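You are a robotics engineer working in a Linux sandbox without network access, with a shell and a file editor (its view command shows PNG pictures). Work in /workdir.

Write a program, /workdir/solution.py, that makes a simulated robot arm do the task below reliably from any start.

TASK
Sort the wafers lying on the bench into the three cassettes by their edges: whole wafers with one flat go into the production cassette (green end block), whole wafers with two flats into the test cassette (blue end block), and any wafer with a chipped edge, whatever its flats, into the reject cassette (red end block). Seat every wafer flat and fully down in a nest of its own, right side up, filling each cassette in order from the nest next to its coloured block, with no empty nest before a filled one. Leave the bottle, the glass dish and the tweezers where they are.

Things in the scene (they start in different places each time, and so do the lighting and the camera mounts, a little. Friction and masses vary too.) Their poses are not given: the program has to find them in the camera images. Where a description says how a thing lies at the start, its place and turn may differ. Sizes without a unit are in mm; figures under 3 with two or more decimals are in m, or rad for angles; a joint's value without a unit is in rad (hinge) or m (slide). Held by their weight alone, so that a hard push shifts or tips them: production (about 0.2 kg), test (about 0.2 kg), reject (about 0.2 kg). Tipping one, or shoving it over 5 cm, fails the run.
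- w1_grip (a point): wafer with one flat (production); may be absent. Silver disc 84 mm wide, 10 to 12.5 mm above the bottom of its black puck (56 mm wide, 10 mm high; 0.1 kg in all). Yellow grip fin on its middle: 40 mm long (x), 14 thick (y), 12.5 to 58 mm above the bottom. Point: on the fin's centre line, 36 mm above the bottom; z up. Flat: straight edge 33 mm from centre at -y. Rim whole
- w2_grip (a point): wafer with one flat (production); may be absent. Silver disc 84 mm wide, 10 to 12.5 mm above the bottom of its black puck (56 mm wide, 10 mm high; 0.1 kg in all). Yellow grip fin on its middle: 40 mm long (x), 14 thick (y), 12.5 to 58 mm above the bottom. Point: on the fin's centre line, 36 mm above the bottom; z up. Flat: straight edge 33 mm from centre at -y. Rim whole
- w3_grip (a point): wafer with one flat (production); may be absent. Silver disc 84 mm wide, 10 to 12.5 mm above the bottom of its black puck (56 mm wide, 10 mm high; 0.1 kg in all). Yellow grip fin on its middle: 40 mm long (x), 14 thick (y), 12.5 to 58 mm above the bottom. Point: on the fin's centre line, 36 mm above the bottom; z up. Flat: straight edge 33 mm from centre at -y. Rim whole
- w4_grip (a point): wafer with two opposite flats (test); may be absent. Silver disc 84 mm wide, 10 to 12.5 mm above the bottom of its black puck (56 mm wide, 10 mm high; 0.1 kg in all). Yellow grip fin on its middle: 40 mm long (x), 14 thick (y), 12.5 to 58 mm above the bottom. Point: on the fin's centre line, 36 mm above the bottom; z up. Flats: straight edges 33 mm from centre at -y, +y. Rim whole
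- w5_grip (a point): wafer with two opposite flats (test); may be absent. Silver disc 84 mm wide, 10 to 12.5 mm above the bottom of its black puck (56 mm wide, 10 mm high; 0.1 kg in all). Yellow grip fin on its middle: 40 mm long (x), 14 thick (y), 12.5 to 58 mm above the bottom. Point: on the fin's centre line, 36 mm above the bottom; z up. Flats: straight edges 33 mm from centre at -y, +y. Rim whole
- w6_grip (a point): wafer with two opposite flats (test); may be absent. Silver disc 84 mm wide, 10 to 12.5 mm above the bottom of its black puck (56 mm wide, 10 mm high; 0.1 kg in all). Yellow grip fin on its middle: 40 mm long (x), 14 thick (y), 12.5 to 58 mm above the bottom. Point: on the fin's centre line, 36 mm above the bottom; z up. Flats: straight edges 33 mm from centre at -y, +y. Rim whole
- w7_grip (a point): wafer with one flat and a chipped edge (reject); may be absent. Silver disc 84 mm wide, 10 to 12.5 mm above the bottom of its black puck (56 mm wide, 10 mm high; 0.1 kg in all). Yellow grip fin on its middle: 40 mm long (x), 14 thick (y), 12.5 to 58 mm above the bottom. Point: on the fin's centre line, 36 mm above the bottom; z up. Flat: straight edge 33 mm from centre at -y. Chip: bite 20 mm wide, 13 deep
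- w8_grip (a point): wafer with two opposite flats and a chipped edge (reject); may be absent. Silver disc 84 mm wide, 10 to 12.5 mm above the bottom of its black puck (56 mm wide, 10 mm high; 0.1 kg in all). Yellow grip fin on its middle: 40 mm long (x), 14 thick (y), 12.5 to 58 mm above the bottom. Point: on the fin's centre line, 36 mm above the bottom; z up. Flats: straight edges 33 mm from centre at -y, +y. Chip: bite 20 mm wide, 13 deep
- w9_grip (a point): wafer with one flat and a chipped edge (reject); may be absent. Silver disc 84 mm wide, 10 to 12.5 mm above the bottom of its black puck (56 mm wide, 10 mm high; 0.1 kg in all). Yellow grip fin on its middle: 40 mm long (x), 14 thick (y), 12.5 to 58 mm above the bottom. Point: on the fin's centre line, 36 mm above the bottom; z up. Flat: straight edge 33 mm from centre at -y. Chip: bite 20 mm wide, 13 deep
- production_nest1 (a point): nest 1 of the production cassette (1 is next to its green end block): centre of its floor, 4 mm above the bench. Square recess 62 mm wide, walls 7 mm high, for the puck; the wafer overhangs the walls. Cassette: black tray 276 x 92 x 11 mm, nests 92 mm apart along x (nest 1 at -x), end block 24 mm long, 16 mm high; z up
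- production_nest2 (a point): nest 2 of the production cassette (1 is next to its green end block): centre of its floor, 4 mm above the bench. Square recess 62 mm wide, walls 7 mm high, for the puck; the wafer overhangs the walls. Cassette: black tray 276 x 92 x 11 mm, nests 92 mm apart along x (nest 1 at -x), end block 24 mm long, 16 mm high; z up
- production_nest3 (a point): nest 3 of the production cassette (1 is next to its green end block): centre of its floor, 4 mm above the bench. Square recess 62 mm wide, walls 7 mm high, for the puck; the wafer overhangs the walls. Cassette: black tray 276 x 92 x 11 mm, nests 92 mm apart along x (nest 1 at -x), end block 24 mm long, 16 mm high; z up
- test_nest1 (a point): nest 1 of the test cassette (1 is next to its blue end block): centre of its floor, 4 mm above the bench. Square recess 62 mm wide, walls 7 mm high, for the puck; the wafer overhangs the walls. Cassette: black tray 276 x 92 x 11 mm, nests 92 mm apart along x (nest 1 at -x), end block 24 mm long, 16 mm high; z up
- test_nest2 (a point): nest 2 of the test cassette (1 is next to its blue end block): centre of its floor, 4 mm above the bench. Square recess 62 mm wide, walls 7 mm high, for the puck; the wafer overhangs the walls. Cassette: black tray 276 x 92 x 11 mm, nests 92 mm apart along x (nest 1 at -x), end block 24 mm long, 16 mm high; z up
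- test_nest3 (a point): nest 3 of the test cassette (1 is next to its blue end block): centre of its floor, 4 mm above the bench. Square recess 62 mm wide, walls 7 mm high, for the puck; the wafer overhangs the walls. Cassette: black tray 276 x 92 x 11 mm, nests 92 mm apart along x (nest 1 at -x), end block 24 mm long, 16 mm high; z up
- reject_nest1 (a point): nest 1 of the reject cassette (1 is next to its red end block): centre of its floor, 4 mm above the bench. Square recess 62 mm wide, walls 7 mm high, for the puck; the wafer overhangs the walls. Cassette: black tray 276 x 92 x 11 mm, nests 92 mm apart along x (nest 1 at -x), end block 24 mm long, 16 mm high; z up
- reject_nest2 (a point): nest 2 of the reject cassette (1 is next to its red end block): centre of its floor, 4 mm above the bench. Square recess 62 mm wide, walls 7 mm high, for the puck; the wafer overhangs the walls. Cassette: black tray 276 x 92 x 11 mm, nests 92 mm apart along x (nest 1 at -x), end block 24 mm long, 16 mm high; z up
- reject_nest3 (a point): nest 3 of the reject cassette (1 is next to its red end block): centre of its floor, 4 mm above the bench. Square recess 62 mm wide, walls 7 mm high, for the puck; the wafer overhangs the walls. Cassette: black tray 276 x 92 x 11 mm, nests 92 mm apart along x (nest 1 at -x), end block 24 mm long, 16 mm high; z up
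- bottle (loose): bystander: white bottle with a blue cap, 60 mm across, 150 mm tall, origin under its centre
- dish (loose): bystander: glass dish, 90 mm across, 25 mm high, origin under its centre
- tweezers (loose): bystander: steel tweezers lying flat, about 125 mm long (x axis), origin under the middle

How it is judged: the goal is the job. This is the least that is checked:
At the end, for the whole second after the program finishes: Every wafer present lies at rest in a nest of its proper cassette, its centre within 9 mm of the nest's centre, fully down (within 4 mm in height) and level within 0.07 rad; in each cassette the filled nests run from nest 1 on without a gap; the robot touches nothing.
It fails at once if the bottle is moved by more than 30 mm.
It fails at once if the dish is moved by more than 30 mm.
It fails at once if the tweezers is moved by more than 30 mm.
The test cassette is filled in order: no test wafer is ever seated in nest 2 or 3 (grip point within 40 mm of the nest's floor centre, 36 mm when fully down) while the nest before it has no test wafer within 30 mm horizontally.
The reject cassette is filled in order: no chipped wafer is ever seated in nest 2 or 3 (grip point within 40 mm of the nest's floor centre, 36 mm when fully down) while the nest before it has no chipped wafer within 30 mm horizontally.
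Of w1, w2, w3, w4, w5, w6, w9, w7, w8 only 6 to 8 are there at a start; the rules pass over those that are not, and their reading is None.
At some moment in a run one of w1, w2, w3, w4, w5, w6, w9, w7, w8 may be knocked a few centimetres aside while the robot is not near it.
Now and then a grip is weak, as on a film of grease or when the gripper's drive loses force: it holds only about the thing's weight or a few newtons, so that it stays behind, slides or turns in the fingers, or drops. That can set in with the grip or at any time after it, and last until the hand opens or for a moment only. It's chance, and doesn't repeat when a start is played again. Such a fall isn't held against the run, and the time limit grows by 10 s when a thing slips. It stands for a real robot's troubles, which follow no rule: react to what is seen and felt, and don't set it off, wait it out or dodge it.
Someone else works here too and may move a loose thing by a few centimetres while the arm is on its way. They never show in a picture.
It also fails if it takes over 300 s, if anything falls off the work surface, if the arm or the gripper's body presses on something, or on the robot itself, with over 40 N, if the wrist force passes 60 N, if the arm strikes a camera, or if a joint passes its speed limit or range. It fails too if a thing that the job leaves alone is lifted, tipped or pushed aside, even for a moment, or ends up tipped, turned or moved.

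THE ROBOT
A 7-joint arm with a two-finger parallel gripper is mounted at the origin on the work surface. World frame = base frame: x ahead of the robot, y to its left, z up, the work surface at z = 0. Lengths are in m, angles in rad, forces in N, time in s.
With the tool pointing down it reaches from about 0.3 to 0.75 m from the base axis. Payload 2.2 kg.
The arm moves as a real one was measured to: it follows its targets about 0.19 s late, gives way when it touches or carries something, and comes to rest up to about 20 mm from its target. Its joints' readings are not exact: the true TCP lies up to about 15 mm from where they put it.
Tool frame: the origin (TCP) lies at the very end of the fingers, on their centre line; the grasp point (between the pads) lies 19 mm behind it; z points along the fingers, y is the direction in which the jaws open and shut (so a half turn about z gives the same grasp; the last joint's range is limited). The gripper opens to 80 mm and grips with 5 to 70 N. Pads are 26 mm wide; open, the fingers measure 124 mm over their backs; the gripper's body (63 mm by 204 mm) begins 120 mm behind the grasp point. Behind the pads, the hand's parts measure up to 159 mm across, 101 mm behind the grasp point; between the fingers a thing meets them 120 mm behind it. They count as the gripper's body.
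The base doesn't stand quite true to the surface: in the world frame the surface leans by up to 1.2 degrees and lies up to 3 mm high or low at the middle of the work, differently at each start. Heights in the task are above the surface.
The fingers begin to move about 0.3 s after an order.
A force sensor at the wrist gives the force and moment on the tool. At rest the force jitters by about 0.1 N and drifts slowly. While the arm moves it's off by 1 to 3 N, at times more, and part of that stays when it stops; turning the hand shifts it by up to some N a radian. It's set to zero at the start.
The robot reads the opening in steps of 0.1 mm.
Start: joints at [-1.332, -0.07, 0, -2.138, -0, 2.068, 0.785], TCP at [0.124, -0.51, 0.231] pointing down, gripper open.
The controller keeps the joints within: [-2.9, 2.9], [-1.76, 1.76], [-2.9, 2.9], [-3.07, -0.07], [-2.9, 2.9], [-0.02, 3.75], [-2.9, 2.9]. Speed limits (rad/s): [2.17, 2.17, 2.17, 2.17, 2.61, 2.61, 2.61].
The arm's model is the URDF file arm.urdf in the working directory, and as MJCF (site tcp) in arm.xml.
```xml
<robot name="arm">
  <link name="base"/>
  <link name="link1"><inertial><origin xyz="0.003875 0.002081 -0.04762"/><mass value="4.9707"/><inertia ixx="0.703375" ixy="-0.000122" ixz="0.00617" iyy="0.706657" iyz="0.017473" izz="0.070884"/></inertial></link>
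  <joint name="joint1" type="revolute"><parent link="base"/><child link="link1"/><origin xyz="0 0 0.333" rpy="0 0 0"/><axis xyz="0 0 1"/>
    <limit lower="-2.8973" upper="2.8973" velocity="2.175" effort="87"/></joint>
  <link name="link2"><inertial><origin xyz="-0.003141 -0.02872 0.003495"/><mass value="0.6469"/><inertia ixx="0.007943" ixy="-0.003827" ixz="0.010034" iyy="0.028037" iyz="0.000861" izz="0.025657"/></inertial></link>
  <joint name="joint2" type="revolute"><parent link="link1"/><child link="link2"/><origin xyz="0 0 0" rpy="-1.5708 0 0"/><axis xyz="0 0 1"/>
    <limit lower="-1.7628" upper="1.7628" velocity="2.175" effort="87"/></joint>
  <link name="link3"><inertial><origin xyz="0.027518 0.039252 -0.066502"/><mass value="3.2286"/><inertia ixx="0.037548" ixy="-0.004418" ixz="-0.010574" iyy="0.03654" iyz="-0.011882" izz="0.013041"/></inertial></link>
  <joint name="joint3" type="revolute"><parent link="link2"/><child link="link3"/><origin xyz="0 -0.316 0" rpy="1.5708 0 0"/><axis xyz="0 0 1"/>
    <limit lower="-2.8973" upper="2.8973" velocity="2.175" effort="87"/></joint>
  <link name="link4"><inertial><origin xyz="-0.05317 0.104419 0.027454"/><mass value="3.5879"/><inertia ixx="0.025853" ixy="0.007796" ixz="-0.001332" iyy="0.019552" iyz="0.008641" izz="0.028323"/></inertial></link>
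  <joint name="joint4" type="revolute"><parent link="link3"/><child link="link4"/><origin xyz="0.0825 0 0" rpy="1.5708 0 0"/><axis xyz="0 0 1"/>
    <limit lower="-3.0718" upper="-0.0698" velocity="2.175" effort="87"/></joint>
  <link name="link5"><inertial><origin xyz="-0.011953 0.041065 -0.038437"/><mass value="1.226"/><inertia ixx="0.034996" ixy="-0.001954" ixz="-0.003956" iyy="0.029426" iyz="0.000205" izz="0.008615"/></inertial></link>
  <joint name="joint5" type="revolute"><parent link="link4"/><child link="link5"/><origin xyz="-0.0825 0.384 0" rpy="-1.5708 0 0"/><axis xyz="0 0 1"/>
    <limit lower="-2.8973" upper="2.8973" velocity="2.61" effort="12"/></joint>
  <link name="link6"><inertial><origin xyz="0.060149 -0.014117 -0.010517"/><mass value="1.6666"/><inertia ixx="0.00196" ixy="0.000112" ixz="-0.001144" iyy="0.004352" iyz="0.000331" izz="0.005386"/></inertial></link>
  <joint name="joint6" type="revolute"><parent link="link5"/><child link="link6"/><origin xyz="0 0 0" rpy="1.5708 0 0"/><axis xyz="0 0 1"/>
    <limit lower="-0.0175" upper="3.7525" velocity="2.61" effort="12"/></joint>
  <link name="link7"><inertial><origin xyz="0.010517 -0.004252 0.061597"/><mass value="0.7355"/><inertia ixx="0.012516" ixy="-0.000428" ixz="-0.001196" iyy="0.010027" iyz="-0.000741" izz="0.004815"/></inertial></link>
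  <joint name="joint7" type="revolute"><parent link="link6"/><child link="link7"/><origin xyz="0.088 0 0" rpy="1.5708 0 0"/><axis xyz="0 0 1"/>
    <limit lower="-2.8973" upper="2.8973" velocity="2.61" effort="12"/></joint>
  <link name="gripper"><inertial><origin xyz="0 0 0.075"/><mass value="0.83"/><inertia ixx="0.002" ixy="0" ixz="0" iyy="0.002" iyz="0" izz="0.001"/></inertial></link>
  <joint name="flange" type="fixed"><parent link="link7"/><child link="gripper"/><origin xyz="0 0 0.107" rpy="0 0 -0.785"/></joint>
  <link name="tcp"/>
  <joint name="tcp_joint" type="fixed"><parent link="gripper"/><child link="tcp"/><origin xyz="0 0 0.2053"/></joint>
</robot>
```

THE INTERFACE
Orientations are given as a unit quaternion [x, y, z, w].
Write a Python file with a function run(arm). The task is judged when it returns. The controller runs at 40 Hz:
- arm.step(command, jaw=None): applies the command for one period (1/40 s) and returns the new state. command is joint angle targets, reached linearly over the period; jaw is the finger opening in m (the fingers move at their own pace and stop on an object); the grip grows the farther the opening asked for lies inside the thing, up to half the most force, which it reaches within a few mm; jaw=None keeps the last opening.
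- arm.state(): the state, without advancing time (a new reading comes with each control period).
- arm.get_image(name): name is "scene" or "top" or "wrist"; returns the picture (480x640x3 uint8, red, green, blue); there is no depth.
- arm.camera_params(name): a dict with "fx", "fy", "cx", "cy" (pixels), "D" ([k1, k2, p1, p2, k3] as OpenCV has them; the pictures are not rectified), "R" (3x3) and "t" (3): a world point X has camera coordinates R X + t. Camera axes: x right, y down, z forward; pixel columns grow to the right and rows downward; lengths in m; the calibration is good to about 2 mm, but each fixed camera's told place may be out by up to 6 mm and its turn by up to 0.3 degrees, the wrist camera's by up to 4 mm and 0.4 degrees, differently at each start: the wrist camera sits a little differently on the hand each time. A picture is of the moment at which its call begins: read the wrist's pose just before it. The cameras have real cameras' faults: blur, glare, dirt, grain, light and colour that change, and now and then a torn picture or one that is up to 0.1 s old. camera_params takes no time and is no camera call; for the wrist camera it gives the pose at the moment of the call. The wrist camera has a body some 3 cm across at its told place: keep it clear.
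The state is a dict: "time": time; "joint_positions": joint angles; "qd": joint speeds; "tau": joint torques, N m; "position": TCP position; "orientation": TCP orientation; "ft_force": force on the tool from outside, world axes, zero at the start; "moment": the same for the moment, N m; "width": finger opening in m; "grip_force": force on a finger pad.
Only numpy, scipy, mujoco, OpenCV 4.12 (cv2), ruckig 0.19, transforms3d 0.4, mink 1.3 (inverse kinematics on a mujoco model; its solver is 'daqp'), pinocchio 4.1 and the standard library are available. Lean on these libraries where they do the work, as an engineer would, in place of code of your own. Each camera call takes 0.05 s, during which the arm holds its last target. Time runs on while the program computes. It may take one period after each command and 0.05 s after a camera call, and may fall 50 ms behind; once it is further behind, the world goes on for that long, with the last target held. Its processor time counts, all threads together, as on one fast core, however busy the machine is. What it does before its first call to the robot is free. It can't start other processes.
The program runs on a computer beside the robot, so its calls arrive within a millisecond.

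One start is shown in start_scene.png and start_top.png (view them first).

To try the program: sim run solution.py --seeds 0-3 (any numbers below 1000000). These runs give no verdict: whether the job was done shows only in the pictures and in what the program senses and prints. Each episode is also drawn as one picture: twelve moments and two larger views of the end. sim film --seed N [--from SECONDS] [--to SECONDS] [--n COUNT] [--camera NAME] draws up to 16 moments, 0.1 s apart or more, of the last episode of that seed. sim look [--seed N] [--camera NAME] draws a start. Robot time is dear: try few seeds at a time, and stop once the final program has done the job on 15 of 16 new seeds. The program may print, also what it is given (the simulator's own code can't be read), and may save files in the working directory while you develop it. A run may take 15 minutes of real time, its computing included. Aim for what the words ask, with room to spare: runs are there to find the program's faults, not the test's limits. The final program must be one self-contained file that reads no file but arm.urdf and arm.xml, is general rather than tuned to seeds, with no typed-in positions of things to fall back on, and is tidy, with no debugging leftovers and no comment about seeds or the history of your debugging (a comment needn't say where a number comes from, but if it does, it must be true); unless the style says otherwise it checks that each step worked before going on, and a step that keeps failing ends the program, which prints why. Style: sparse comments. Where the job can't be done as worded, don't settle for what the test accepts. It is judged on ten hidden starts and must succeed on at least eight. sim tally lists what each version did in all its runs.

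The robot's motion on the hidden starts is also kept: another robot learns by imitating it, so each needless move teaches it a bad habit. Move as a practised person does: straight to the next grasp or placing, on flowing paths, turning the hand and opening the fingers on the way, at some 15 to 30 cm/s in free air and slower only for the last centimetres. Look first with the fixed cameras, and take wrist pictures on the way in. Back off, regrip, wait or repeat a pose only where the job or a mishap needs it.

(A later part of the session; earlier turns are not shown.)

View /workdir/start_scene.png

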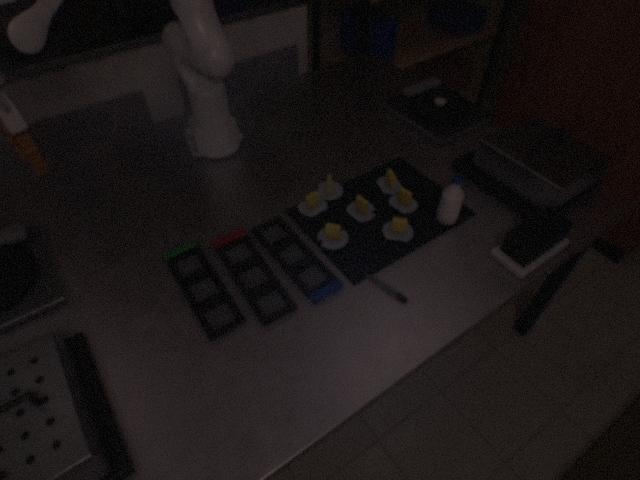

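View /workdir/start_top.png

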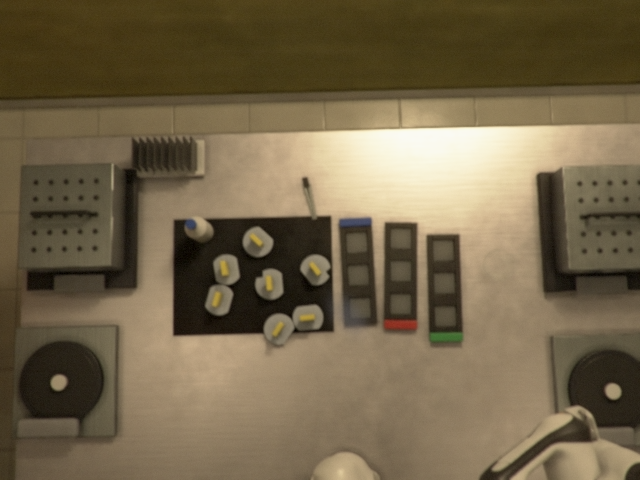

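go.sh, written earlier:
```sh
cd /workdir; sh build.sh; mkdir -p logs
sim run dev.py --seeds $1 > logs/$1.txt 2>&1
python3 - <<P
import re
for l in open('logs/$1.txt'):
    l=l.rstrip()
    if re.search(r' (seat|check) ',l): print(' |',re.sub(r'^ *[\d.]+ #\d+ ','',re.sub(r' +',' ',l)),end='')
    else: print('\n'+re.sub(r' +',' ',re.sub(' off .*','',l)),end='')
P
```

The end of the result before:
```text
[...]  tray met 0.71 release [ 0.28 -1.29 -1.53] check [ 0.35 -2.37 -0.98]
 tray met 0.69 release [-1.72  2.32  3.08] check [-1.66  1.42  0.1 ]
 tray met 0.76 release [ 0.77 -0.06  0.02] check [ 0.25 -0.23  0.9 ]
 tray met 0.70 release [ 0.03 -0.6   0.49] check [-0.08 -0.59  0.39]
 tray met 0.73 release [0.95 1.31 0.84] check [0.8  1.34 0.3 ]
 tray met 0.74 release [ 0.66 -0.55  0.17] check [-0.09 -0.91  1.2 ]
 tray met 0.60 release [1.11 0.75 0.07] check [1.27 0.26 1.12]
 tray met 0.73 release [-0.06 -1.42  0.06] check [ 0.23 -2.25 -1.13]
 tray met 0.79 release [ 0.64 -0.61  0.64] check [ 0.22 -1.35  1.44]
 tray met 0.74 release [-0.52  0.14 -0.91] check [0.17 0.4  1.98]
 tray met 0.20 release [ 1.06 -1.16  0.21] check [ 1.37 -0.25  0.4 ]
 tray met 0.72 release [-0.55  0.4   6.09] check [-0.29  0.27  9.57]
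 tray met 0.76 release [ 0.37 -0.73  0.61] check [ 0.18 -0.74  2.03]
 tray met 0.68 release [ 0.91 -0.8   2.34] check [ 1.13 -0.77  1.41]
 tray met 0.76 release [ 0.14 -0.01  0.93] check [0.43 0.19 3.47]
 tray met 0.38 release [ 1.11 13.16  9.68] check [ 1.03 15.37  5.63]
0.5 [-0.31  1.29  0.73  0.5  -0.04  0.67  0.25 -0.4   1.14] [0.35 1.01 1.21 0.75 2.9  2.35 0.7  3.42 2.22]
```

```bash
cd /workdir; python3 - <<'E'
from ed import *
between('e_vision.py',"    def observe(self, view, others):","        # A shadow beside",'''    def find(self, view, others, prior, edges):
        """Fits the tray with little regard to the prior, for someone may have moved it."""
        bare = [min((apart(p, self.nest(i)) for i in range(3) if self.wafers[i]), default=1) > RADIUS for p in edges.points]
        shifts, match = tray_matches(view, hide_wafers(view, others), prior, only(edges, bare))
        match = match - (12 if self.last_view else 4) * np.tanh(np.linalg.norm(shifts, axis=1) / 0.01) ** 2
        fits = []
        while len(fits) < 2 and not any(fit[0] > 0.68 for fit in fits):
            shift = shifts[np.argmax(match)]
            match[np.linalg.norm(shifts - shift, axis=1) < 0.009] = -np.inf
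            free = Pose(prior.p + shift, prior.R, prior.cov + prior.doubted(0.005, 0.003, 0.003, 0.005).cov)
            hidden = hide_wafers(view, others + self.seated(free))
            doubt = np.sqrt(np.diag(free.cov + view.smear(free.p)))
            start = search(view, hidden, free, only(edges, np.s_[::2]), 0.006,
                           np.linspace(-2, 2, 9) * doubt[2], np.linspace(-1, 1, 3) * doubt[5])
            _, start, met = refine(view, hidden, free, start, edges)
            fits.append((met, start, free, hidden))
        return fits[-1] if fits[-1][0] > fits[0][0] + 0.1 else fits[0]

    def observe(self, view, others):
        """Updates the pose from a wrist picture; gives the pose as it appears there, or None."""
        prior = aged(self.pose, self.last_view, view) if self.last_view else self.pose.doubted(0.012, 0.007, 0.015, 0.012)
        edges = tray_edges(prior, view.eye)
        met, start, free, hidden = self.find(view, others, prior, edges)

''')
edit('e_vision.py',("< 0, 0.04, 1)","< 0, 0.12, 1)"),("if apart(start.p, prior.p) > 0.006 and","if np.linalg.norm(start.p - prior.p) > 0.005 and"))
E
sed -i 's/-.012/-.025/; s/normal(0,.015)/normal(0,.008)/; s/\[.03,.03,.008\]/[.03,.03,.011]/' t6.py rep.py; OMP_NUM_THREADS=1 python3 t6.py;  OMP_NUM_THREADS=1 python3 rep.py | cut -d'|' -f3
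```

```text
data/r_60790.pkl 239 nest 2 [0.01 2.4  6.36 0.28 0.25 0.   0.7 ]
    234 [-6.63 16.03 25.69] met 0.58 sd 2.1 far 149
    235 [-4.35 11.48 25.13] met 0.61 sd 1.6 far 97
    236 [-3.46  6.22 24.26] met 0.66 sd 1.7 far 47
    237 [-2.86  4.76 24.5 ] met 0.31 sd 1.7 far 12
    238 [-3.04  4.78 27.31] met 0.34 sd 1.7 far 1
    239 [-3.05  4.93 26.79] met 0.44 sd 1.7 far 1
[0.02 0.12 1.38]
 tray met 0.71 release [-0.3   0.22  0.97] check [-0.27  0.55  0.77]
 tray met 0.83 release [ 0.98 -0.35  1.49] check [ 0.52 -0.83  1.47]
 tray met 0.79 release [ 1.19 -0.1   0.81] check [ 1.66 -0.81  1.23]
 tray met 0.85 release [ 0.27 -0.91  0.02] check [ 0.25 -1.32  0.41]
 tray met 0.90 release [1.16 0.09 2.19] check [ 0.71 -0.56  1.1 ]
 tray met 0.76 release [-0.82  0.19  0.79] check [-0.24  1.14  0.76]
 tray met 0.75 release [ 0.04 -0.43 -0.64] check [ 0.14 -1.38  0.58]
 tray met 0.69 release [-1.72  2.31  3.02] check [-1.66  1.42  0.23]
 tray met 0.71 release [ 0.76 -0.04  0.09] check [ 0.23 -0.23  0.9 ]
 tray met 0.69 release [ 0.03 -0.69  0.4 ] check [-0.07 -0.7   0.23]
 tray met 0.74 release [0.93 1.16 0.88] check [0.78 1.23 0.36]
 tray met 0.73 release [ 0.66 -0.5   0.11] check [-0.09 -0.86  1.14]
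 tray met 0.64 release [ 0.96  0.77 -0.12] check [1.1  0.27 1.18]
 tray met 0.72 release [-0.08 -1.38  0.1 ] check [ 0.22 -2.19 -1.1 ]
 tray met 0.81 release [ 0.63 -0.65  0.28] check [ 0.2  -1.36  1.41]
 tray met 0.75 release [-0.52  0.18 -0.83] check [0.17 0.5  2.06]
 tray met 0.53 release [ 1.44 -1.12  0.33] check [ 1.7  -0.24  0.37]
 tray met 0.84 release [-0.74  0.3   1.92] check [-0.37  0.25  9.61]
 tray met 0.76 release [ 0.37 -0.7   0.46] check [ 0.16 -0.74  1.85]
 tray met 0.68 release [ 0.91 -0.81  2.43] check [ 1.13 -0.77  1.37]
 tray met 0.76 release [0.17 0.23 0.68] check [0.44 0.17 3.31]
 tray met 0.46 release [ 1.86 13.33  9.41] check [ 1.63 17.21 -0.09]
0.5 [-0.31  1.29  0.73  0.5  -0.07  0.57  0.23 -0.4   1.  ] [0.35 1.01 1.21 0.83 2.91 2.04 0.75 3.76 2.  ]
```

```bash
cd /workdir; python3 - <<'E'
from ed import *
edit('e_vision.py',("fits.append((met, start,","fits.append((met * (abs(start.p[2] - prior.p[2]) < 0.018), start,"),
("        self.kind = None\n","        self.kind, self.certain = None, False\n"))
edit('f_job.py',
("""def yaw_range(""",'''def from_behind(goal, distance=0.025):
    """A place from which the wrist camera sees past the fin, or past the held wafer."""
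    return goal._replace(p=goal.p - distance * rot_z(goal.yaw)[:, 0])


def yaw_range('''),
("""                # From a little farther back the fin hides none of the rim.
                self.steer(goal._replace(p=goal.p - 0.025 * rot_z(goal.yaw)[:, 0]), lowest=np.inf)""","""                self.steer(from_behind(goal), lowest=np.inf)"""),
("wafer.kind = wafer.looks_like","wafer.kind, wafer.certain = wafer.looks_like, wafer.classified"),
("""        cassette.expect(self.offset)
        yaw, nest""","""        cassette.expect(self.tray_offset())
        yaw, nest"""),
("""    def placing_yaw(""","""    def tray_offset(self):
        known = [c.pose.p - c.overhead.p for c in self.cassettes.values() if c.pose and not c.shifted]
        return np.r_[self.offset[:2], np.mean(known or [self.offset], axis=0)[2]]

    def placing_yaw("""))
between('f_job.py',"            pressing = above","            if not entering and robot.time",'''            stalled = above > robot.lift.position[0] - seat[2] + 0.002 and robot.lift.position[0] < seat[2] - PRESS + 1e-4
            if entering and (stalled or robot.push() > (2.5 if above < 0.004 else 4.5)):
                log(self, 'seat', index, 'far %.1f above %.1f push %.1f waited %.2f' % (far * 1e3, above * 1e3, robot.push(), waited), 'hold', np.round(hold.pose.p * 1e3), np.round(hold.pose.R[0, 2], 2))
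                if above < 0.004 or snags == 2:
                    robot.set_height(robot.position[2] - 0.001)
                    return True
                print("The puck caught on the nest's wall.")
                snags, entering = snags + 1, False
                self.move_to(from_behind(Goal(seat + 0.085 * UP, yaw, lean), 0.04))
                cassette.expect(self.tray_offset())
                continue
            if waited > 2 and not cassette.last_view:
                if searched:
                    break
                print("The cassette is not as expected; looking again from above.")
                self.stand_back(floor)
                self.survey()
                searched = cassette.shifted = True
                cassette.expect(self.tray_offset())
                continue

            fixed = cassette.last_view and apart(cassette.last_view.tcp, seat) < 0.02
            sure = held and far < 0.0013 and cassette.doubt(index) < 0.0013
            entering = entering or fixed and above < 0.017 and (sure or waited > 2.2 and far < 0.002)
            clearance = -np.inf if entering else 0.011 if cassette.last_view else 0.07
            self.steer(Goal(seat - PRESS * UP, yaw, lean), seat[2] + clearance, hold.pose.p[2], landing=0.03)
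''')
between('f_job.py',"    def place(self","    def run(self",'''    def belongs(self, wafer):
        """A second look at a doubtful wafer's edge, now against the black tray."""
        robot = self.robot
        deadline = robot.time + 2.5
        wafer.forget_edge()
        while robot.time < deadline and not (wafer.classified and wafer.looks.max() > 2):
            self.steer(from_behind(self.grasp_for(wafer)), lowest=np.inf)
            if robot.time > robot.last_picture + PICTURE_EVERY:
                wafer.observe(robot.wrist_view(), [], 0.03)
            robot.step()
        log(self, 'second look', wafer.classified, wafer.looks_like, wafer.chip_score)
        return not wafer.classified or wafer.looks_like == wafer.kind

    def place(self, wafer, hold):
        robot, cassette = self.robot, self.cassettes[wafer.kind]
        if all(cassette.wafers):
            raise Failure(f"the {wafer.kind} cassette has no room for a fourth wafer")
        index = cassette.wafers.index(None)
        if not self.carry(wafer, hold, cassette, index):
            return
        cassette.wafers[index] = wafer
        wafer.last_view, wafer.upset = None, True
        self.let_go(survey=True)

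        # The seating is checked on the way up to whatever comes next.
        start = robot.position
        rest = Goal(start + 0.12 * UP, robot.yaw, np.zeros(2))
        verdicts, deadline = [], robot.time + 3
        while not any(verdicts) and len(verdicts) < 3 and robot.time < deadline:
            self.steer(self.grasp_for(self.next_wafer()) if self.loose and wafer.certain else rest, lowest=np.inf)
            if robot.position[2] > start[2] + 0.03:
                verdicts.append(self.sits_well(robot.wrist_view(), wafer, cassette, index))
            robot.step()
        if not any(verdicts) and verdicts.count(None) < 2:
            fault = "is not down in its nest"
        else:
            fault = None if wafer.certain or self.belongs(wafer) else "is in the wrong cassette"
        if fault:
            print(f"The wafer {fault}.")
            cassette.wafers[index] = None
            self.mislaid(wafer, wafer.pose)
        elif not self.loose:
            self.move_to(rest)
            self.survey()

''')
edit('b_const.py',("CRUISE =","PRESS = 0.006\nCRUISE ="))
E
sed -i 's/-.025+/+/; s/\[1\])-.025/[1])/' t6.py rep.py; grep -c 'uniform(-.025' rep.py; mkdir -p data/old; mv data/r_* data/old; time sh go.sh 7-12
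```

```text
1

seed 7: ran (57.37 s, 0.49 s of it while the program computed)
 peaks (forces smoothed over 0.04 s; joint_speed as a share of its limit): {'wrist_N': 7.73, 'joint_speed': 0.53}; upsets: ['w6 knocked at 33.3 s']
 printed:
 0.3 #2 survey 6 new 6 unmatched 0 vacated 0
 3.9 #8 close reject True [2.4 3.3] 0.68 [460. 84. 7.] | seat 0 far 0.9 above 0.0 push 5.9 waited 1.22 hold [ 0. -1. 26.] -0.02 | check [ 0.3 -1.3 1.3] 0.027
 9.6 #31 close reject True [-3.2 3.6] 0.73 [568. 83. 10.] | seat 1 far 1.0 above 0.5 push 4.4 waited 1.22 hold [-0. -1. 27.] 0.01 | check [ 1. -0.6 1.8] 0.02
 16.0 #57 close production True [-4.5 3.8] -0.76 [467. 199. 10.]
 The wafer slipped out of the fingers.
 18.9 #70 close production True [-6. 4.6] -0.73 [468. 200. 10.] | seat 0 far 0.8 above 2.0 push 5.1 waited 1.38 hold [-1. -1. 26.] 0.01 | check [ 1.5 -1.1 1.2] 0.011
 27.7 #98 close test True [2.9 3.9] -0.67 [672. 193. 12.] | seat 0 far 1.1 above 5.3 push 4.9 waited 1.27 hold [ 0. -1. 26.] -0.01
 The puck caught on the nest's wall. | seat 0 far 1.0 above 4.1 push 5.8 waited 0.82 hold [ 1. -1. 26.] -0.03
 The puck caught on the nest's wall. | seat 0 far 1.0 above 3.4 push 4.4 waited 0.88 hold [ 1. -1. 27.] -0.05 | check [0.2 1.8 2.7] 0.014
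 40.4 #131 close reject True [-3.3 3.2] 0.78 [454. 309. 11.] | seat 2 far 0.6 above 1.3 push 5.0 waited 1.30 hold [-0. -1. 26.] 0.01 | check [ 0.5 -0.1 -6.2] 0.014
 48.7 #159 close test True [5. 4.8] -0.36 [432. 384. 12.] | seat 1 far 0.7 above 0.8 push 4.8 waited 1.55 hold [-0. -1. 25.] -0.02 | check [-2. 1.8 0.2] 0.008
 Seated: 3 reject, 1 production, 2 test
 saved data/r_116192.pkl
seed 8: ran (47.67 s, 0.42 s of it while the program computed)
 peaks (forces smoothed over 0.04 s; joint_speed as a share of its limit): {'wrist_N': 7.27, 'joint_speed': 0.68}; upsets: ['w1 was moved 16 mm at 3.2 s', 'w7 knocked at 17.2 s']
 printed:
 0.3 #2 survey 6 new 6 unmatched 0 vacated 0
 4.0 #8 close reject True [ 3.2 -3.4] 0.68 [562. 80. 7.] | seat 0 far 0.7 above 0.8 push 5.9 waited 1.22 hold [ 1. -0. 27.] -0.03 | check [ 0.3 -1.5 0.6] 0.022
 10.7 #32 close reject True [3. 4.] 0.71 [669. 90. 7.] | seat 1 far 0.6 above 1.3 push 5.8 waited 1.22 hold [-0. -0. 26.] -0.01 | check [ 0.3 -0.5 1.4] 0.011
 17.9 #56 close production True [-3.3 3.9] -0.78 [567. 195. 6.] | seat 0 far 0.6 above 0.7 push 5.5 waited 1.18 hold [ 0. -1. 26.] -0.03 | check [ 0.4 -1.6 0.3] 0.022
 24.6 #80 close production True [-4.9 4.6] -0.79 [472. 212. 8.] | seat 1 far 0.5 above 1.8 push 4.8 waited 1.18 hold [-1. -0. 26.] 0.01 | check [ 0.4 -0.7 2.3] 0.015
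 31.7 #106 close production True [-4.9 4.6] -0.75 [671. 204. 7.] | seat 2 far 0.8 above 1.7 push 2.6 waited 1.12 hold [-1. -1. 26.] -0.0 | check [-0. -1.2 2.7] 0.003
 39.4 #133 close reject True [-6. 6.4] 0.81 [454. 305. 7.] | seat 2 far 0.3 above 1.5 push 2.6 waited 1.50 hold [-1. -1. 26.] 0.0
 44.5 #153 survey 0 new 0 unmatched 0 vacated 1 | check [ 0.1 -0.8 0. ] 0.02
 46.0 #157 survey 0 new 0 unmatched 0 vacated 1
 Seated: 3 reject, 3 production, 0 test
 saved data/r_153982.pkl
seed 9: ran (76.17 s, 0.64 s of it while the program computed)
 peaks (forces smoothed over 0.04 s; joint_speed as a share of its limit): {'wrist_N': 8.33, 'joint_speed': 0.61}; upsets: ['production was moved 22 mm at 6.1 s', 'w8 knocked at 43.2 s']
 printed:
 0.3 #2 survey 8 new 8 unmatched 0 vacated 0
 4.0 #8 close production True [-3.5 3.3] -0.74 [574. 82. 8.] | seat 0 far 0.5 above 0.4 push 4.9 waited 1.20 hold [-0. 2. 27.] 0.01 | check [ 0.6 -1.2 1.8] 0.02
 11.8 #33 close test True [3.6 3.6] -0.77 [659. 76. 6.] | seat 0 far 0.8 above -0.9 push 3.5 waited 1.23 hold [-1. 2. 26.] -0.0 | check [-0.5 0.9 1.7] 0.003
 18.6 #56 close test True [3.6 3.6] -0.77 [674. 184. 7.]
 18.9 #59 survey 5 new 1 unmatched 3 vacated 0 | seat 1 far 0.6 above 7.4 push 4.8 waited 1.18 hold [-0. 2. 27.] 0.0
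 The puck caught on the nest's wall. | seat 1 far 0.9 above 0.3 push 4.9 waited 1.12 hold [-0. 2. 27.] 0.0 | check [-1. 0.9 0.6] 0.019
 28.7 #86 close reject True [3.1 3.9] 0.56 [568. 194. 6.] | seat 0 far 0.7 above -0.7 push 5.1 waited 1.20 hold [-1. 2. 26.] 0.0 | check [ 1.3 -0.5 -0. ] 0.019
 35.3 #109 close reject True [-3.3 3.5] 0.78 [459. 198. 5.] | seat 1 far 0.8 above -1.4 push 5.5 waited 1.25 hold [-1. 2. 26.] 0.01 | check [ 1.3 -0.8 -0.4] 0.022
 42.4 #132 close production True [-3.3 3.3] -0.77 [568. 295. 5.] | seat 1 far 0.6 above -1.4 push 5.8 waited 1.20 hold [-1. 2. 26.] 0.0 | check [ 0.4 -1.3 -0.4] 0.023
 51.8 #159 close reject True [-3.3 3.5] 0.8 [471. 313. 6.] | seat 2 far 0.7 above 0.8 push 4.3 waited 1.23 hold [-1. 2. 26.] 0.0 | check [ 0.8 -0.9 -0.1] 0.025
 60.0 #185 close test True [3.3 4. ] -0.82 [470. 399. 5.] | seat 2 far 0.5 above -0.6 push 7.0 waited 1.25 hold [-1. 2. 26.] -0.0
 65.2 #204 survey 3 new 0 unmatched 1 vacated 1 | check [-0.7 1. 0.3] 0.023
 A wafer is not as expected; looking again from above.
 Seated: 3 reject, 2 production, 3 test
 saved data/r_302361.pkl
seed 10: ran (70.5 s, 0.62 s of it while the program computed)
 peaks (forces smoothed over 0.04 s; joint_speed as a share of its limit): {'wrist_N': 7.81, 'joint_speed': 0.38}; upsets: ['w4 knocked at 17.9 s']
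 printed:
 0.3 #2 survey 8 new 8 unmatched 0 vacated 0
 4.0 #8 close reject True [2.5 3. ] 0.68 [464. 93. 7.] | seat 0 far 0.8 above 0.2 push 5.9 waited 1.25 hold [-1. -2. 26.] 0.01 | check [ 1.5 -0.7 0.6] 0.017
 9.9 #32 close reject True [-4.3 3.4] 0.77 [659. 82. 7.] | seat 1 far 0.7 above 1.8 push 5.1 waited 1.18 hold [-0. -2. 27.] -0.01 | check [ 0.5 -0.4 1. ] 0.013
 16.0 #54 close production True [-3.2 3.2] -0.8 [569. 190. 8.] | seat 0 far 0.7 above 1.3 push 6.0 waited 1.23 hold [-1. -2. 25.] 0.01 | check [ 0.7 -1. 1.5] 0.018
 24.8 #82 close production True [-4.5 4.2] -0.73 [466. 193. 9.] | seat 1 far 0.3 above 1.4 push 4.2 waited 1.38 hold [-0. -2. 30.] -0.01 | check [ 0.5 -0.9 2.8] 0.004
 33.6 #111 close test True [3.1 4.5] -0.6 [713. 186. 7.] | seat 0 far 0.7 above 2.1 push 3.6 waited 1.27 hold [-1. -2. 25.] 0.01 | check [-0.3 0.4 1.6] 0.004
 41.6 #136 close test True [3.1 3.3] -0.82 [571. 301. 10.] | seat 1 far 0.5 above 1.4 push 4.8 waited 1.18 hold [-0. -2. 25.] -0.0
 46.4 #154 survey 2 new 0 unmatched 0 vacated 1 | check [-0.5 1. 0.9] 0.013
 50.1 #162 close production True [-3.9 4.1] -0.73 [471. 299. 9.] | seat 2 far 0.4 above -0.3 push 2.5 waited 2.90 hold [ 1. -2. 26.] -0.0
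 57.0 #190 survey 3 new 0 unmatched 0 vacated 1 | check [ 0.4 -1.1 -1.4] 0.023
 61.5 #198 close test True [3.7 4.1] -0.7 [473. 405. 12.] | seat 2 far 0.6 above -2.0 push 4.7 waited 1.50 hold [ 1. -2. 26.] -0.0 | check [-1.4 1.7 -2.3] 0.04
 Seated: 2 reject, 3 production, 3 test
 saved data/r_100403.pkl
seed 11: ran (56.6 s, 0.45 s of it while the program computed)
 peaks (forces smoothed over 0.04 s; joint_speed as a share of its limit): {'wrist_N': 7.18, 'joint_speed': 0.48}; upsets: ['w5 knocked at 25.6 s']
 printed:
 0.3 #2 survey 7 new 7 unmatched 0 vacated 0
 4.0 #9 close production True [ 3.6 -4.3] -0.77 [455. 78. 0.] | seat 0 far 1.3 above -0.1 push 5.1 waited 1.22 hold [ 0. 2. 28.] 0.0 | check [ 2.2 -1.6 1. ] 0.021
 10.0 #32 close reject True [-3.9 3.9] 0.64 [602. 146. 2.] | seat 0 far 1.0 above -1.0 push 5.5 waited 1.30 hold [ 0. 2. 26.] -0.01 | check [ 0.7 -2. 0.6] 0.021
 17.1 #56 close test True [3.4 3.7] -0.76 [681. 85. 4.] | seat 0 far 0.7 above 3.1 push 4.6 waited 1.07 hold [ 0. 2. 27.] 0.01 | check [-1. 1.7 3.2] 0.029
 25.1 #81 close production True [-3.8 3.5] -0.74 [689. 191. 2.] | seat 1 far 0.6 above 0.8 push 3.0 waited 1.27 hold [ 0. 2. 26.] 0.0 | check [ 1.5 -1.3 0.5] 0.014
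 31.7 #104 close production True [ 3.4 -4.1] -0.67 [452. 217. -2.] | seat 2 far 0.6 above -1.3 push 3.5 waited 1.45 hold [ 0. 2. 27.] 0.01 | check [ 1.6 -1.3 -1.3] 0.019
 38.7 #129 close test True [3.4 3.7] -0.77 [625. 265. 2.] | seat 1 far 1.0 above 2.3 push 4.5 waited 1.15 hold [ 0. 2. 26.] 0.02 | check [-1.4 1.8 2.9] 0.02
 47.9 #156 close test True [3.7 3.9] -0.77 [548. 323. 1.] | seat 2 far 0.9 above -2.4 push 4.2 waited 1.27 hold [ 0. 2. 27.] 0.02 | check [-0.8 2. -2. ] 0.014
 54.9 #179 survey 4 new 0 unmatched 0 vacated 1
 Seated: 1 reject, 3 production, 3 test
 saved data/r_315539.pkl
seed 12: ran (55.09 s, 0.44 s of it while the program computed)
 peaks (forces smoothed over 0.04 s; joint_speed as a share of its limit): {'wrist_N': 8.57, 'joint_speed': 0.57}; upsets: ['w2 knocked at 16.7 s']
 printed:
 0.3 #2 survey 6 new 6 unmatched 0 vacated 0
 3.9 #9 close test True [3.8 2.6] -0.77 [442. 69. 7.] | seat 0 far 0.3 above 2.6 push 3.8 waited 1.28 hold [-0. 0. 26.] 0.01 | check [-0.5 1.2 1.1] 0.03
 11.2 #35 close test True [4.6 4.6] -0.78 [678. 130. 11.] | seat 1 far 0.6 above 0.8 push 4.5 waited 1.25 hold [ 0. 0. 25.] -0.03 | check [-0.8 0.2 0.6] 0.015
 18.0 #59 close reject True [4.2 3.7] 0.8 [558. 96. 8.] | seat 0 far 0.4 above -0.2 push 6.9 waited 1.20 hold [-0. -0. 25.] -0.02 | check [ 1.1 -0.1 -0.3] 0.024
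 26.7 #91 close production True [ 0.9 -10.7] -0.67 [364. 262. 3.] | seat 0 far 0.6 above 1.2 push 5.6 waited 1.43 hold [ 1. 0. 26.] -0.03 | check [ 0.7 -1.8 1.6] 0.028
 36.1 #119 close production True [-4. 3.8] -0.77 [568. 323. 8.] | seat 1 far 0.6 above 0.0 push 4.4 waited 1.18 hold [-0. 0. 27.] 0.01 | check [ 1. -1.1 2.2] 0.001
 46.0 #147 close production True [-4.7 4.9] -0.8 [467. 405. 5.] | seat 2 far 0.6 above 0.9 push 3.6 waited 1.50 hold [ 0. -0. 27.] 0.03 | check [ 0.4 -0.4 2.9] 0.01
 Seated: 1 reject, 3 production, 2 test
 saved data/r_86668.pkl
seed 7 drawn, picture: /workdir/pics/film_31_7.png
seed 8 drawn, picture: /workdir/pics/film_31_8.png
seed 9 drawn, picture: /workdir/pics/film_31_9.png
seed 10 drawn, picture: /workdir/pics/film_31_10.png
seed 11 drawn, picture: /workdir/pics/film_31_11.png
seed 12 drawn, picture: /workdir/pics/film_31_12.png
6 run

real	5m48.772s
user	0m0.080s
sys	0m0.040s
```

```bash
cd /workdir; cat > ends.py <<'E'
import cv2,sys,numpy as np
T=[]
for f in sys.argv[1:]:
    im=cv2.imread(f);a=cv2.resize(im[815:1025,720:1080],None,fx=2.5,fy=2.5,interpolation=cv2.INTER_CUBIC);b=cv2.resize(im[675:,:600],(700,525));cv2.putText(a,f[10:-4],(5,25),0,.9,(0,0,255),2);T.append(cv2.resize(np.hstack([a,b]),None,fx=.62,fy=.62,interpolation=cv2.INTER_AREA))
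T+=[0*T[0]]*(len(T)%2);cv2.imwrite('m2.png',np.vstack([np.hstack(T[i:i+2]) for i in range(0,len(T),2)]))
E
python3 ends.py pics/film_31_{7,8,9,10,11,12}.png; python3 show.py 116192 105:119 | cut -c1-170;  python3 show.py 302361 63:76; python3 show.py 100403 170:188 | cut -c1-170; python3 show.py 302361 67 68 69 71 73 59 
```

View /workdir/m2.png

View /workdir/m.png

```text
105 29.38 H 0.92 [ 0.1  -0.8  25.26] [-0.01  0.01] w 12.1 g 35 None None far 259.9 above 95.2
106 29.75 H 0.88 [ 0.11 -0.82 25.32] [-0.01  0.01] w 12.1 g 35 None None far 171.4 above 94.0
107 29.95 H 0.79 [ 0.16 -0.85 25.3 ] [-0.02  0.01] w 12.1 g 35 [ 559.26 -170.99    4.38] [-0.06 -0.07] -178.5 met 0.84 1.37 far 121.2 above 94.9
108 30.15 H 0.87 [ 0.14 -0.85 25.38] [-0.01  0.01] w 12.1 g 35 [ 559.27 -170.97    4.53] [ 0.19 -0.01] -178.5 met 0.86 1.02 far 76.2 above 94.6
109 30.35 H 0.87 [ 0.12 -0.87 25.42] [-0.01  0.01] w 12.1 g 35 [ 559.25 -170.63    4.55] [0.28 0.04] -178.5 met 0.85 0.79 far 30.4 above 95.3
110 30.55 H 0.78 [ 0.13 -0.88 25.47] [-0.01  0.01] w 12.1 g 35 [ 559.12 -170.45    4.69] [0.37 0.05] -178.5 met 0.81 0.46 far 4.1 above 89.0
111 30.75 H 0.85 [ 0.13 -0.88 25.55] [-0.01  0.01] w 12.1 g 35 [ 559.14 -170.27    4.69] [0.47 0.03] -178.4 met 0.82 0.39 far 1.0 above 62.5
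112 30.95 H 0.85 [ 0.09 -0.89 25.54] [-0.01  0.01] w 12.1 g 35 [ 559.11 -170.13    3.9 ] [ 0.56 -0.  ] -178.4 met 0.81 0.49 far 1.1 above 31.0
113 32.80 H 0.78 [ 0.23 -0.91 25.68] [-0.02  0.01] w 11.9 g 35 [ 559.54 -170.89    5.25] [0.5  0.02] -178.3 met 0.82 0.42 far 34.9 above 84.5
114 33.00 H 0.81 [ 0.4  -0.93 25.85] [-0.03  0.01] w 11.9 g 35 [ 559.47 -170.92    5.24] [0.48 0.03] -178.3 met 0.86 0.28 far 41.0 above 83.2
115 33.20 H 0.78 [ 0.55 -0.96 26.01] [-0.03  0.01] w 11.9 g 35 [ 559.46 -170.84    5.5 ] [0.53 0.  ] -178.2 met 0.84 0.4 far 27.5 above 68.4
116 33.40 H 0.77 [ 0.69 -0.96 26.16] [-0.03  0.01] w 11.9 g 35 [ 559.39 -170.59    6.25] [ 0.87 -0.03] -178.2 met 0.87 0.36 far 7.1 above 40.2
117 35.10 H 0.80 [ 0.81 -0.97 26.3 ] [-0.04  0.01] w 11.9 g 35 [ 545.45 -172.15    5.77] [ 0.84 -0.06] -178.4 met 0.87 0.33 far 40.5 above 79.2
118 35.30 H 0.82 [ 0.93 -0.99 26.42] [-0.04  0.01] w 11.9 g 35 [ 545.43 -172.13    5.75] [ 0.91 -0.05] -178.4 met 0.84 0.26 far 26.7 above 84.3
63 20.38 H 0.91 [-0.39  2.27 26.22] [ 0.01 -0.  ] w 12.0 g 35 None None far 265.5 above 85.4
64 20.75 H 0.91 [-0.4   2.25 26.28] [ 0.01 -0.  ] w 12.0 g 35 None None far 169.8 above 84.0
65 20.95 H 0.95 [-0.34  2.23 26.45] [ 0. -0.] w 12.0 g 35 [ 594.86 -168.86    9.89] [0.08 0.48] -177.9 met 0.47 None far 118.2 above 85.1
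66 21.15 H 0.94 [-0.31  2.22 26.57] [ 0. -0.] w 12.0 g 35 [ 573.54 -174.41    1.13] [0.48 0.46] -177.9 met 0.69 2.01 far 67.2 above 85.0
67 21.35 H 0.96 [-0.3   2.21 26.7 ] [ 0. -0.] w 12.0 g 35 [ 572.41 -173.89    6.36] [1.44 0.09] -177.5 met 0.69 0.8 far 25.3 above 91.2
68 21.55 H 0.94 [-0.27  2.2  26.85] [ 0. -0.] w 12.0 g 35 [ 572.16 -173.76    6.75] [1.46 0.03] -177.4 met 0.66 0.62 far 2.6 above 80.1
69 21.75 H 0.96 [-0.26  2.2  26.98] [ 0. -0.] w 12.0 g 35 [ 572.27 -173.57    6.98] [ 1.46 -0.05] -177.4 met 0.59 0.58 far 1.6 above 53.7
70 21.95 H 0.95 [-0.28  2.19 27.08] [ 0. -0.] w 12.0 g 35 [ 572.33 -173.37    7.18] [ 1.41 -0.04] -177.3 met 0.55 0.52 far 1.9 above 23.2
71 23.68 H 0.92 [-0.3   2.17 27.1 ] [ 0. -0.] w 12.0 g 35 [ 570.89 -171.74    7.06] [0.52 0.07] -177.7 met 0.81 0.36 far 35.3 above 83.1
72 23.88 H 0.91 [-0.32  2.16 27.13] [ 0. -0.] w 12.0 g 35 [ 570.88 -171.76    7.05] [0.44 0.16] -177.7 met 0.82 0.25 far 41.2 above 84.3
73 24.07 H 0.92 [-0.32  2.15 27.18] [ 0. -0.] w 12.0 g 35 [ 570.84 -171.7     6.98] [0.41 0.21] -177.7 met 0.80 0.37 far 26.9 above 84.4
74 24.27 H 0.95 [-0.26  2.13 27.21] [ 0. -0.] w 12.0 g 35 [ 570.91 -172.12    7.06] [0.4  0.25] -177.7 met 0.78 0.42 far 6.4 above 67.4
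75 24.48 H 0.96 [-0.26  2.12 27.27] [0. 0.] w 12.0 g 35 [ 570.99 -172.05    7.05] [0.41 0.27] -177.7 met 0.80 0.36 far 1.6 above 38.1
170 52.15 H 0.86 [ 1.24 -2.12 25.75] [0. 0.] w 12.2 g 35 None None far 415.7 above 92.1
171 52.52 H 0.71 [ 1.24 -2.13 25.77] [0. 0.] w 12.2 g 35 None None far 318.8 above 93.0
172 52.90 H 0.77 [ 1.25 -2.14 25.82] [0. 0.] w 12.2 g 35 None None far 221.1 above 92.2
173 53.17 H 0.55 [ 1.27 -2.15 25.83] [-0.  0.] w 12.2 g 35 [ 560.4  -294.95    3.79] [ 0.2  -0.23] -1.9 met 0.82 4.54 far 149.8 above 92.4
174 53.38 H 0.81 [ 1.27 -2.16 25.84] [-0. -0.] w 12.2 g 35 [ 559.18 -293.94    5.09] [ 0.26 -0.24] -1.9 met 0.73 3.2 far 105.6 above 91.9
175 53.58 H 0.74 [ 1.31 -2.15 25.93] [-0. -0.] w 12.2 g 35 [ 559.24 -294.92    3.98] [ 0.21 -0.16] -1.9 met 0.68 2.4 far 54.1 above 90.5
176 53.77 H 0.82 [ 1.37 -2.17 26.05] [-0. -0.] w 12.2 g 35 [ 558.64 -295.36    3.57] [ 0.23 -0.06] -1.9 met 0.76 1.85 far 18.3 above 90.9
177 53.98 H 0.81 [ 1.37 -2.18 26.08] [-0. -0.] w 12.2 g 35 [ 558.77 -295.29    3.29] [ 0.22 -0.09] -1.9 met 0.70 1.82 far 2.3 above 75.9
178 54.17 H 0.93 [ 1.34 -2.2  26.09] [-0.  0.] w 12.2 g 35 [ 558.75 -295.16    2.77] [ 0.19 -0.09] -1.9 met 0.63 1.87 far 1.1 above 45.5
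179 54.38 H 0.95 [ 1.31 -2.2  26.06] [-0.  0.] w 12.2 g 35 [ 558.65 -294.98    2.74] [ 0.18 -0.08] -1.9 met 0.54 1.87 far 1.0 above 17.8
180 54.58 H 0.95 [ 1.29 -2.2  26.06] [-0.  0.] w 12.2 g 35 [ 558.51 -294.81    3.  ] [ 0.19 -0.08] -1.9 met 0.52 1.8 far 1.3 above 10.7
181 54.77 H 0.94 [ 1.26 -2.19 26.04] [-0.  0.] w 12.2 g 35 [ 558.48 -294.73    2.98] [ 0.17 -0.08] -1.9 met 0.50 1.77 far 1.5 above 10.9
182 54.98 H 0.95 [ 1.25 -2.2  26.04] [-0.  0.] w 12.2 g 35 [ 558.47 -294.66    3.01] [ 0.16 -0.07] -1.9 met 0.57 1.75 far 1.0 above 10.5
183 55.17 H 0.95 [ 1.24 -2.2  26.06] [-0.  0.] w 12.2 g 35 [ 558.47 -294.61    3.06] [ 0.15 -0.07] -1.9 met 0.58 1.74 far 0.8 above 10.2
184 55.38 H 0.95 [ 1.23 -2.2  26.05] [-0.  0.] w 12.2 g 35 [ 558.48 -294.56    3.11] [ 0.13 -0.07] -1.9 met 0.59 1.73 far 0.8 above 10.1
185 55.58 H 0.95 [ 1.23 -2.2  26.06] [-0.  0.] w 12.2 g 35 [ 558.48 -294.52    3.16] [ 0.12 -0.06] -1.9 met 0.60 1.72 far 0.7 above 10.4
186 55.77 H 0.94 [ 1.23 -2.2  26.06] [-0.  0.] w 12.2 g 35 [ 558.49 -294.47    3.22] [ 0.12 -0.06] -1.9 met 0.58 1.72 far 0.4 above 10.8
187 55.98 H 0.95 [ 1.23 -2.19 26.08] [-0.  0.] w 12.2 g 35 [ 558.51 -294.43    3.28] [ 0.11 -0.05] -1.9 met 0.59 1.73 far 0.4 above 10.9
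```

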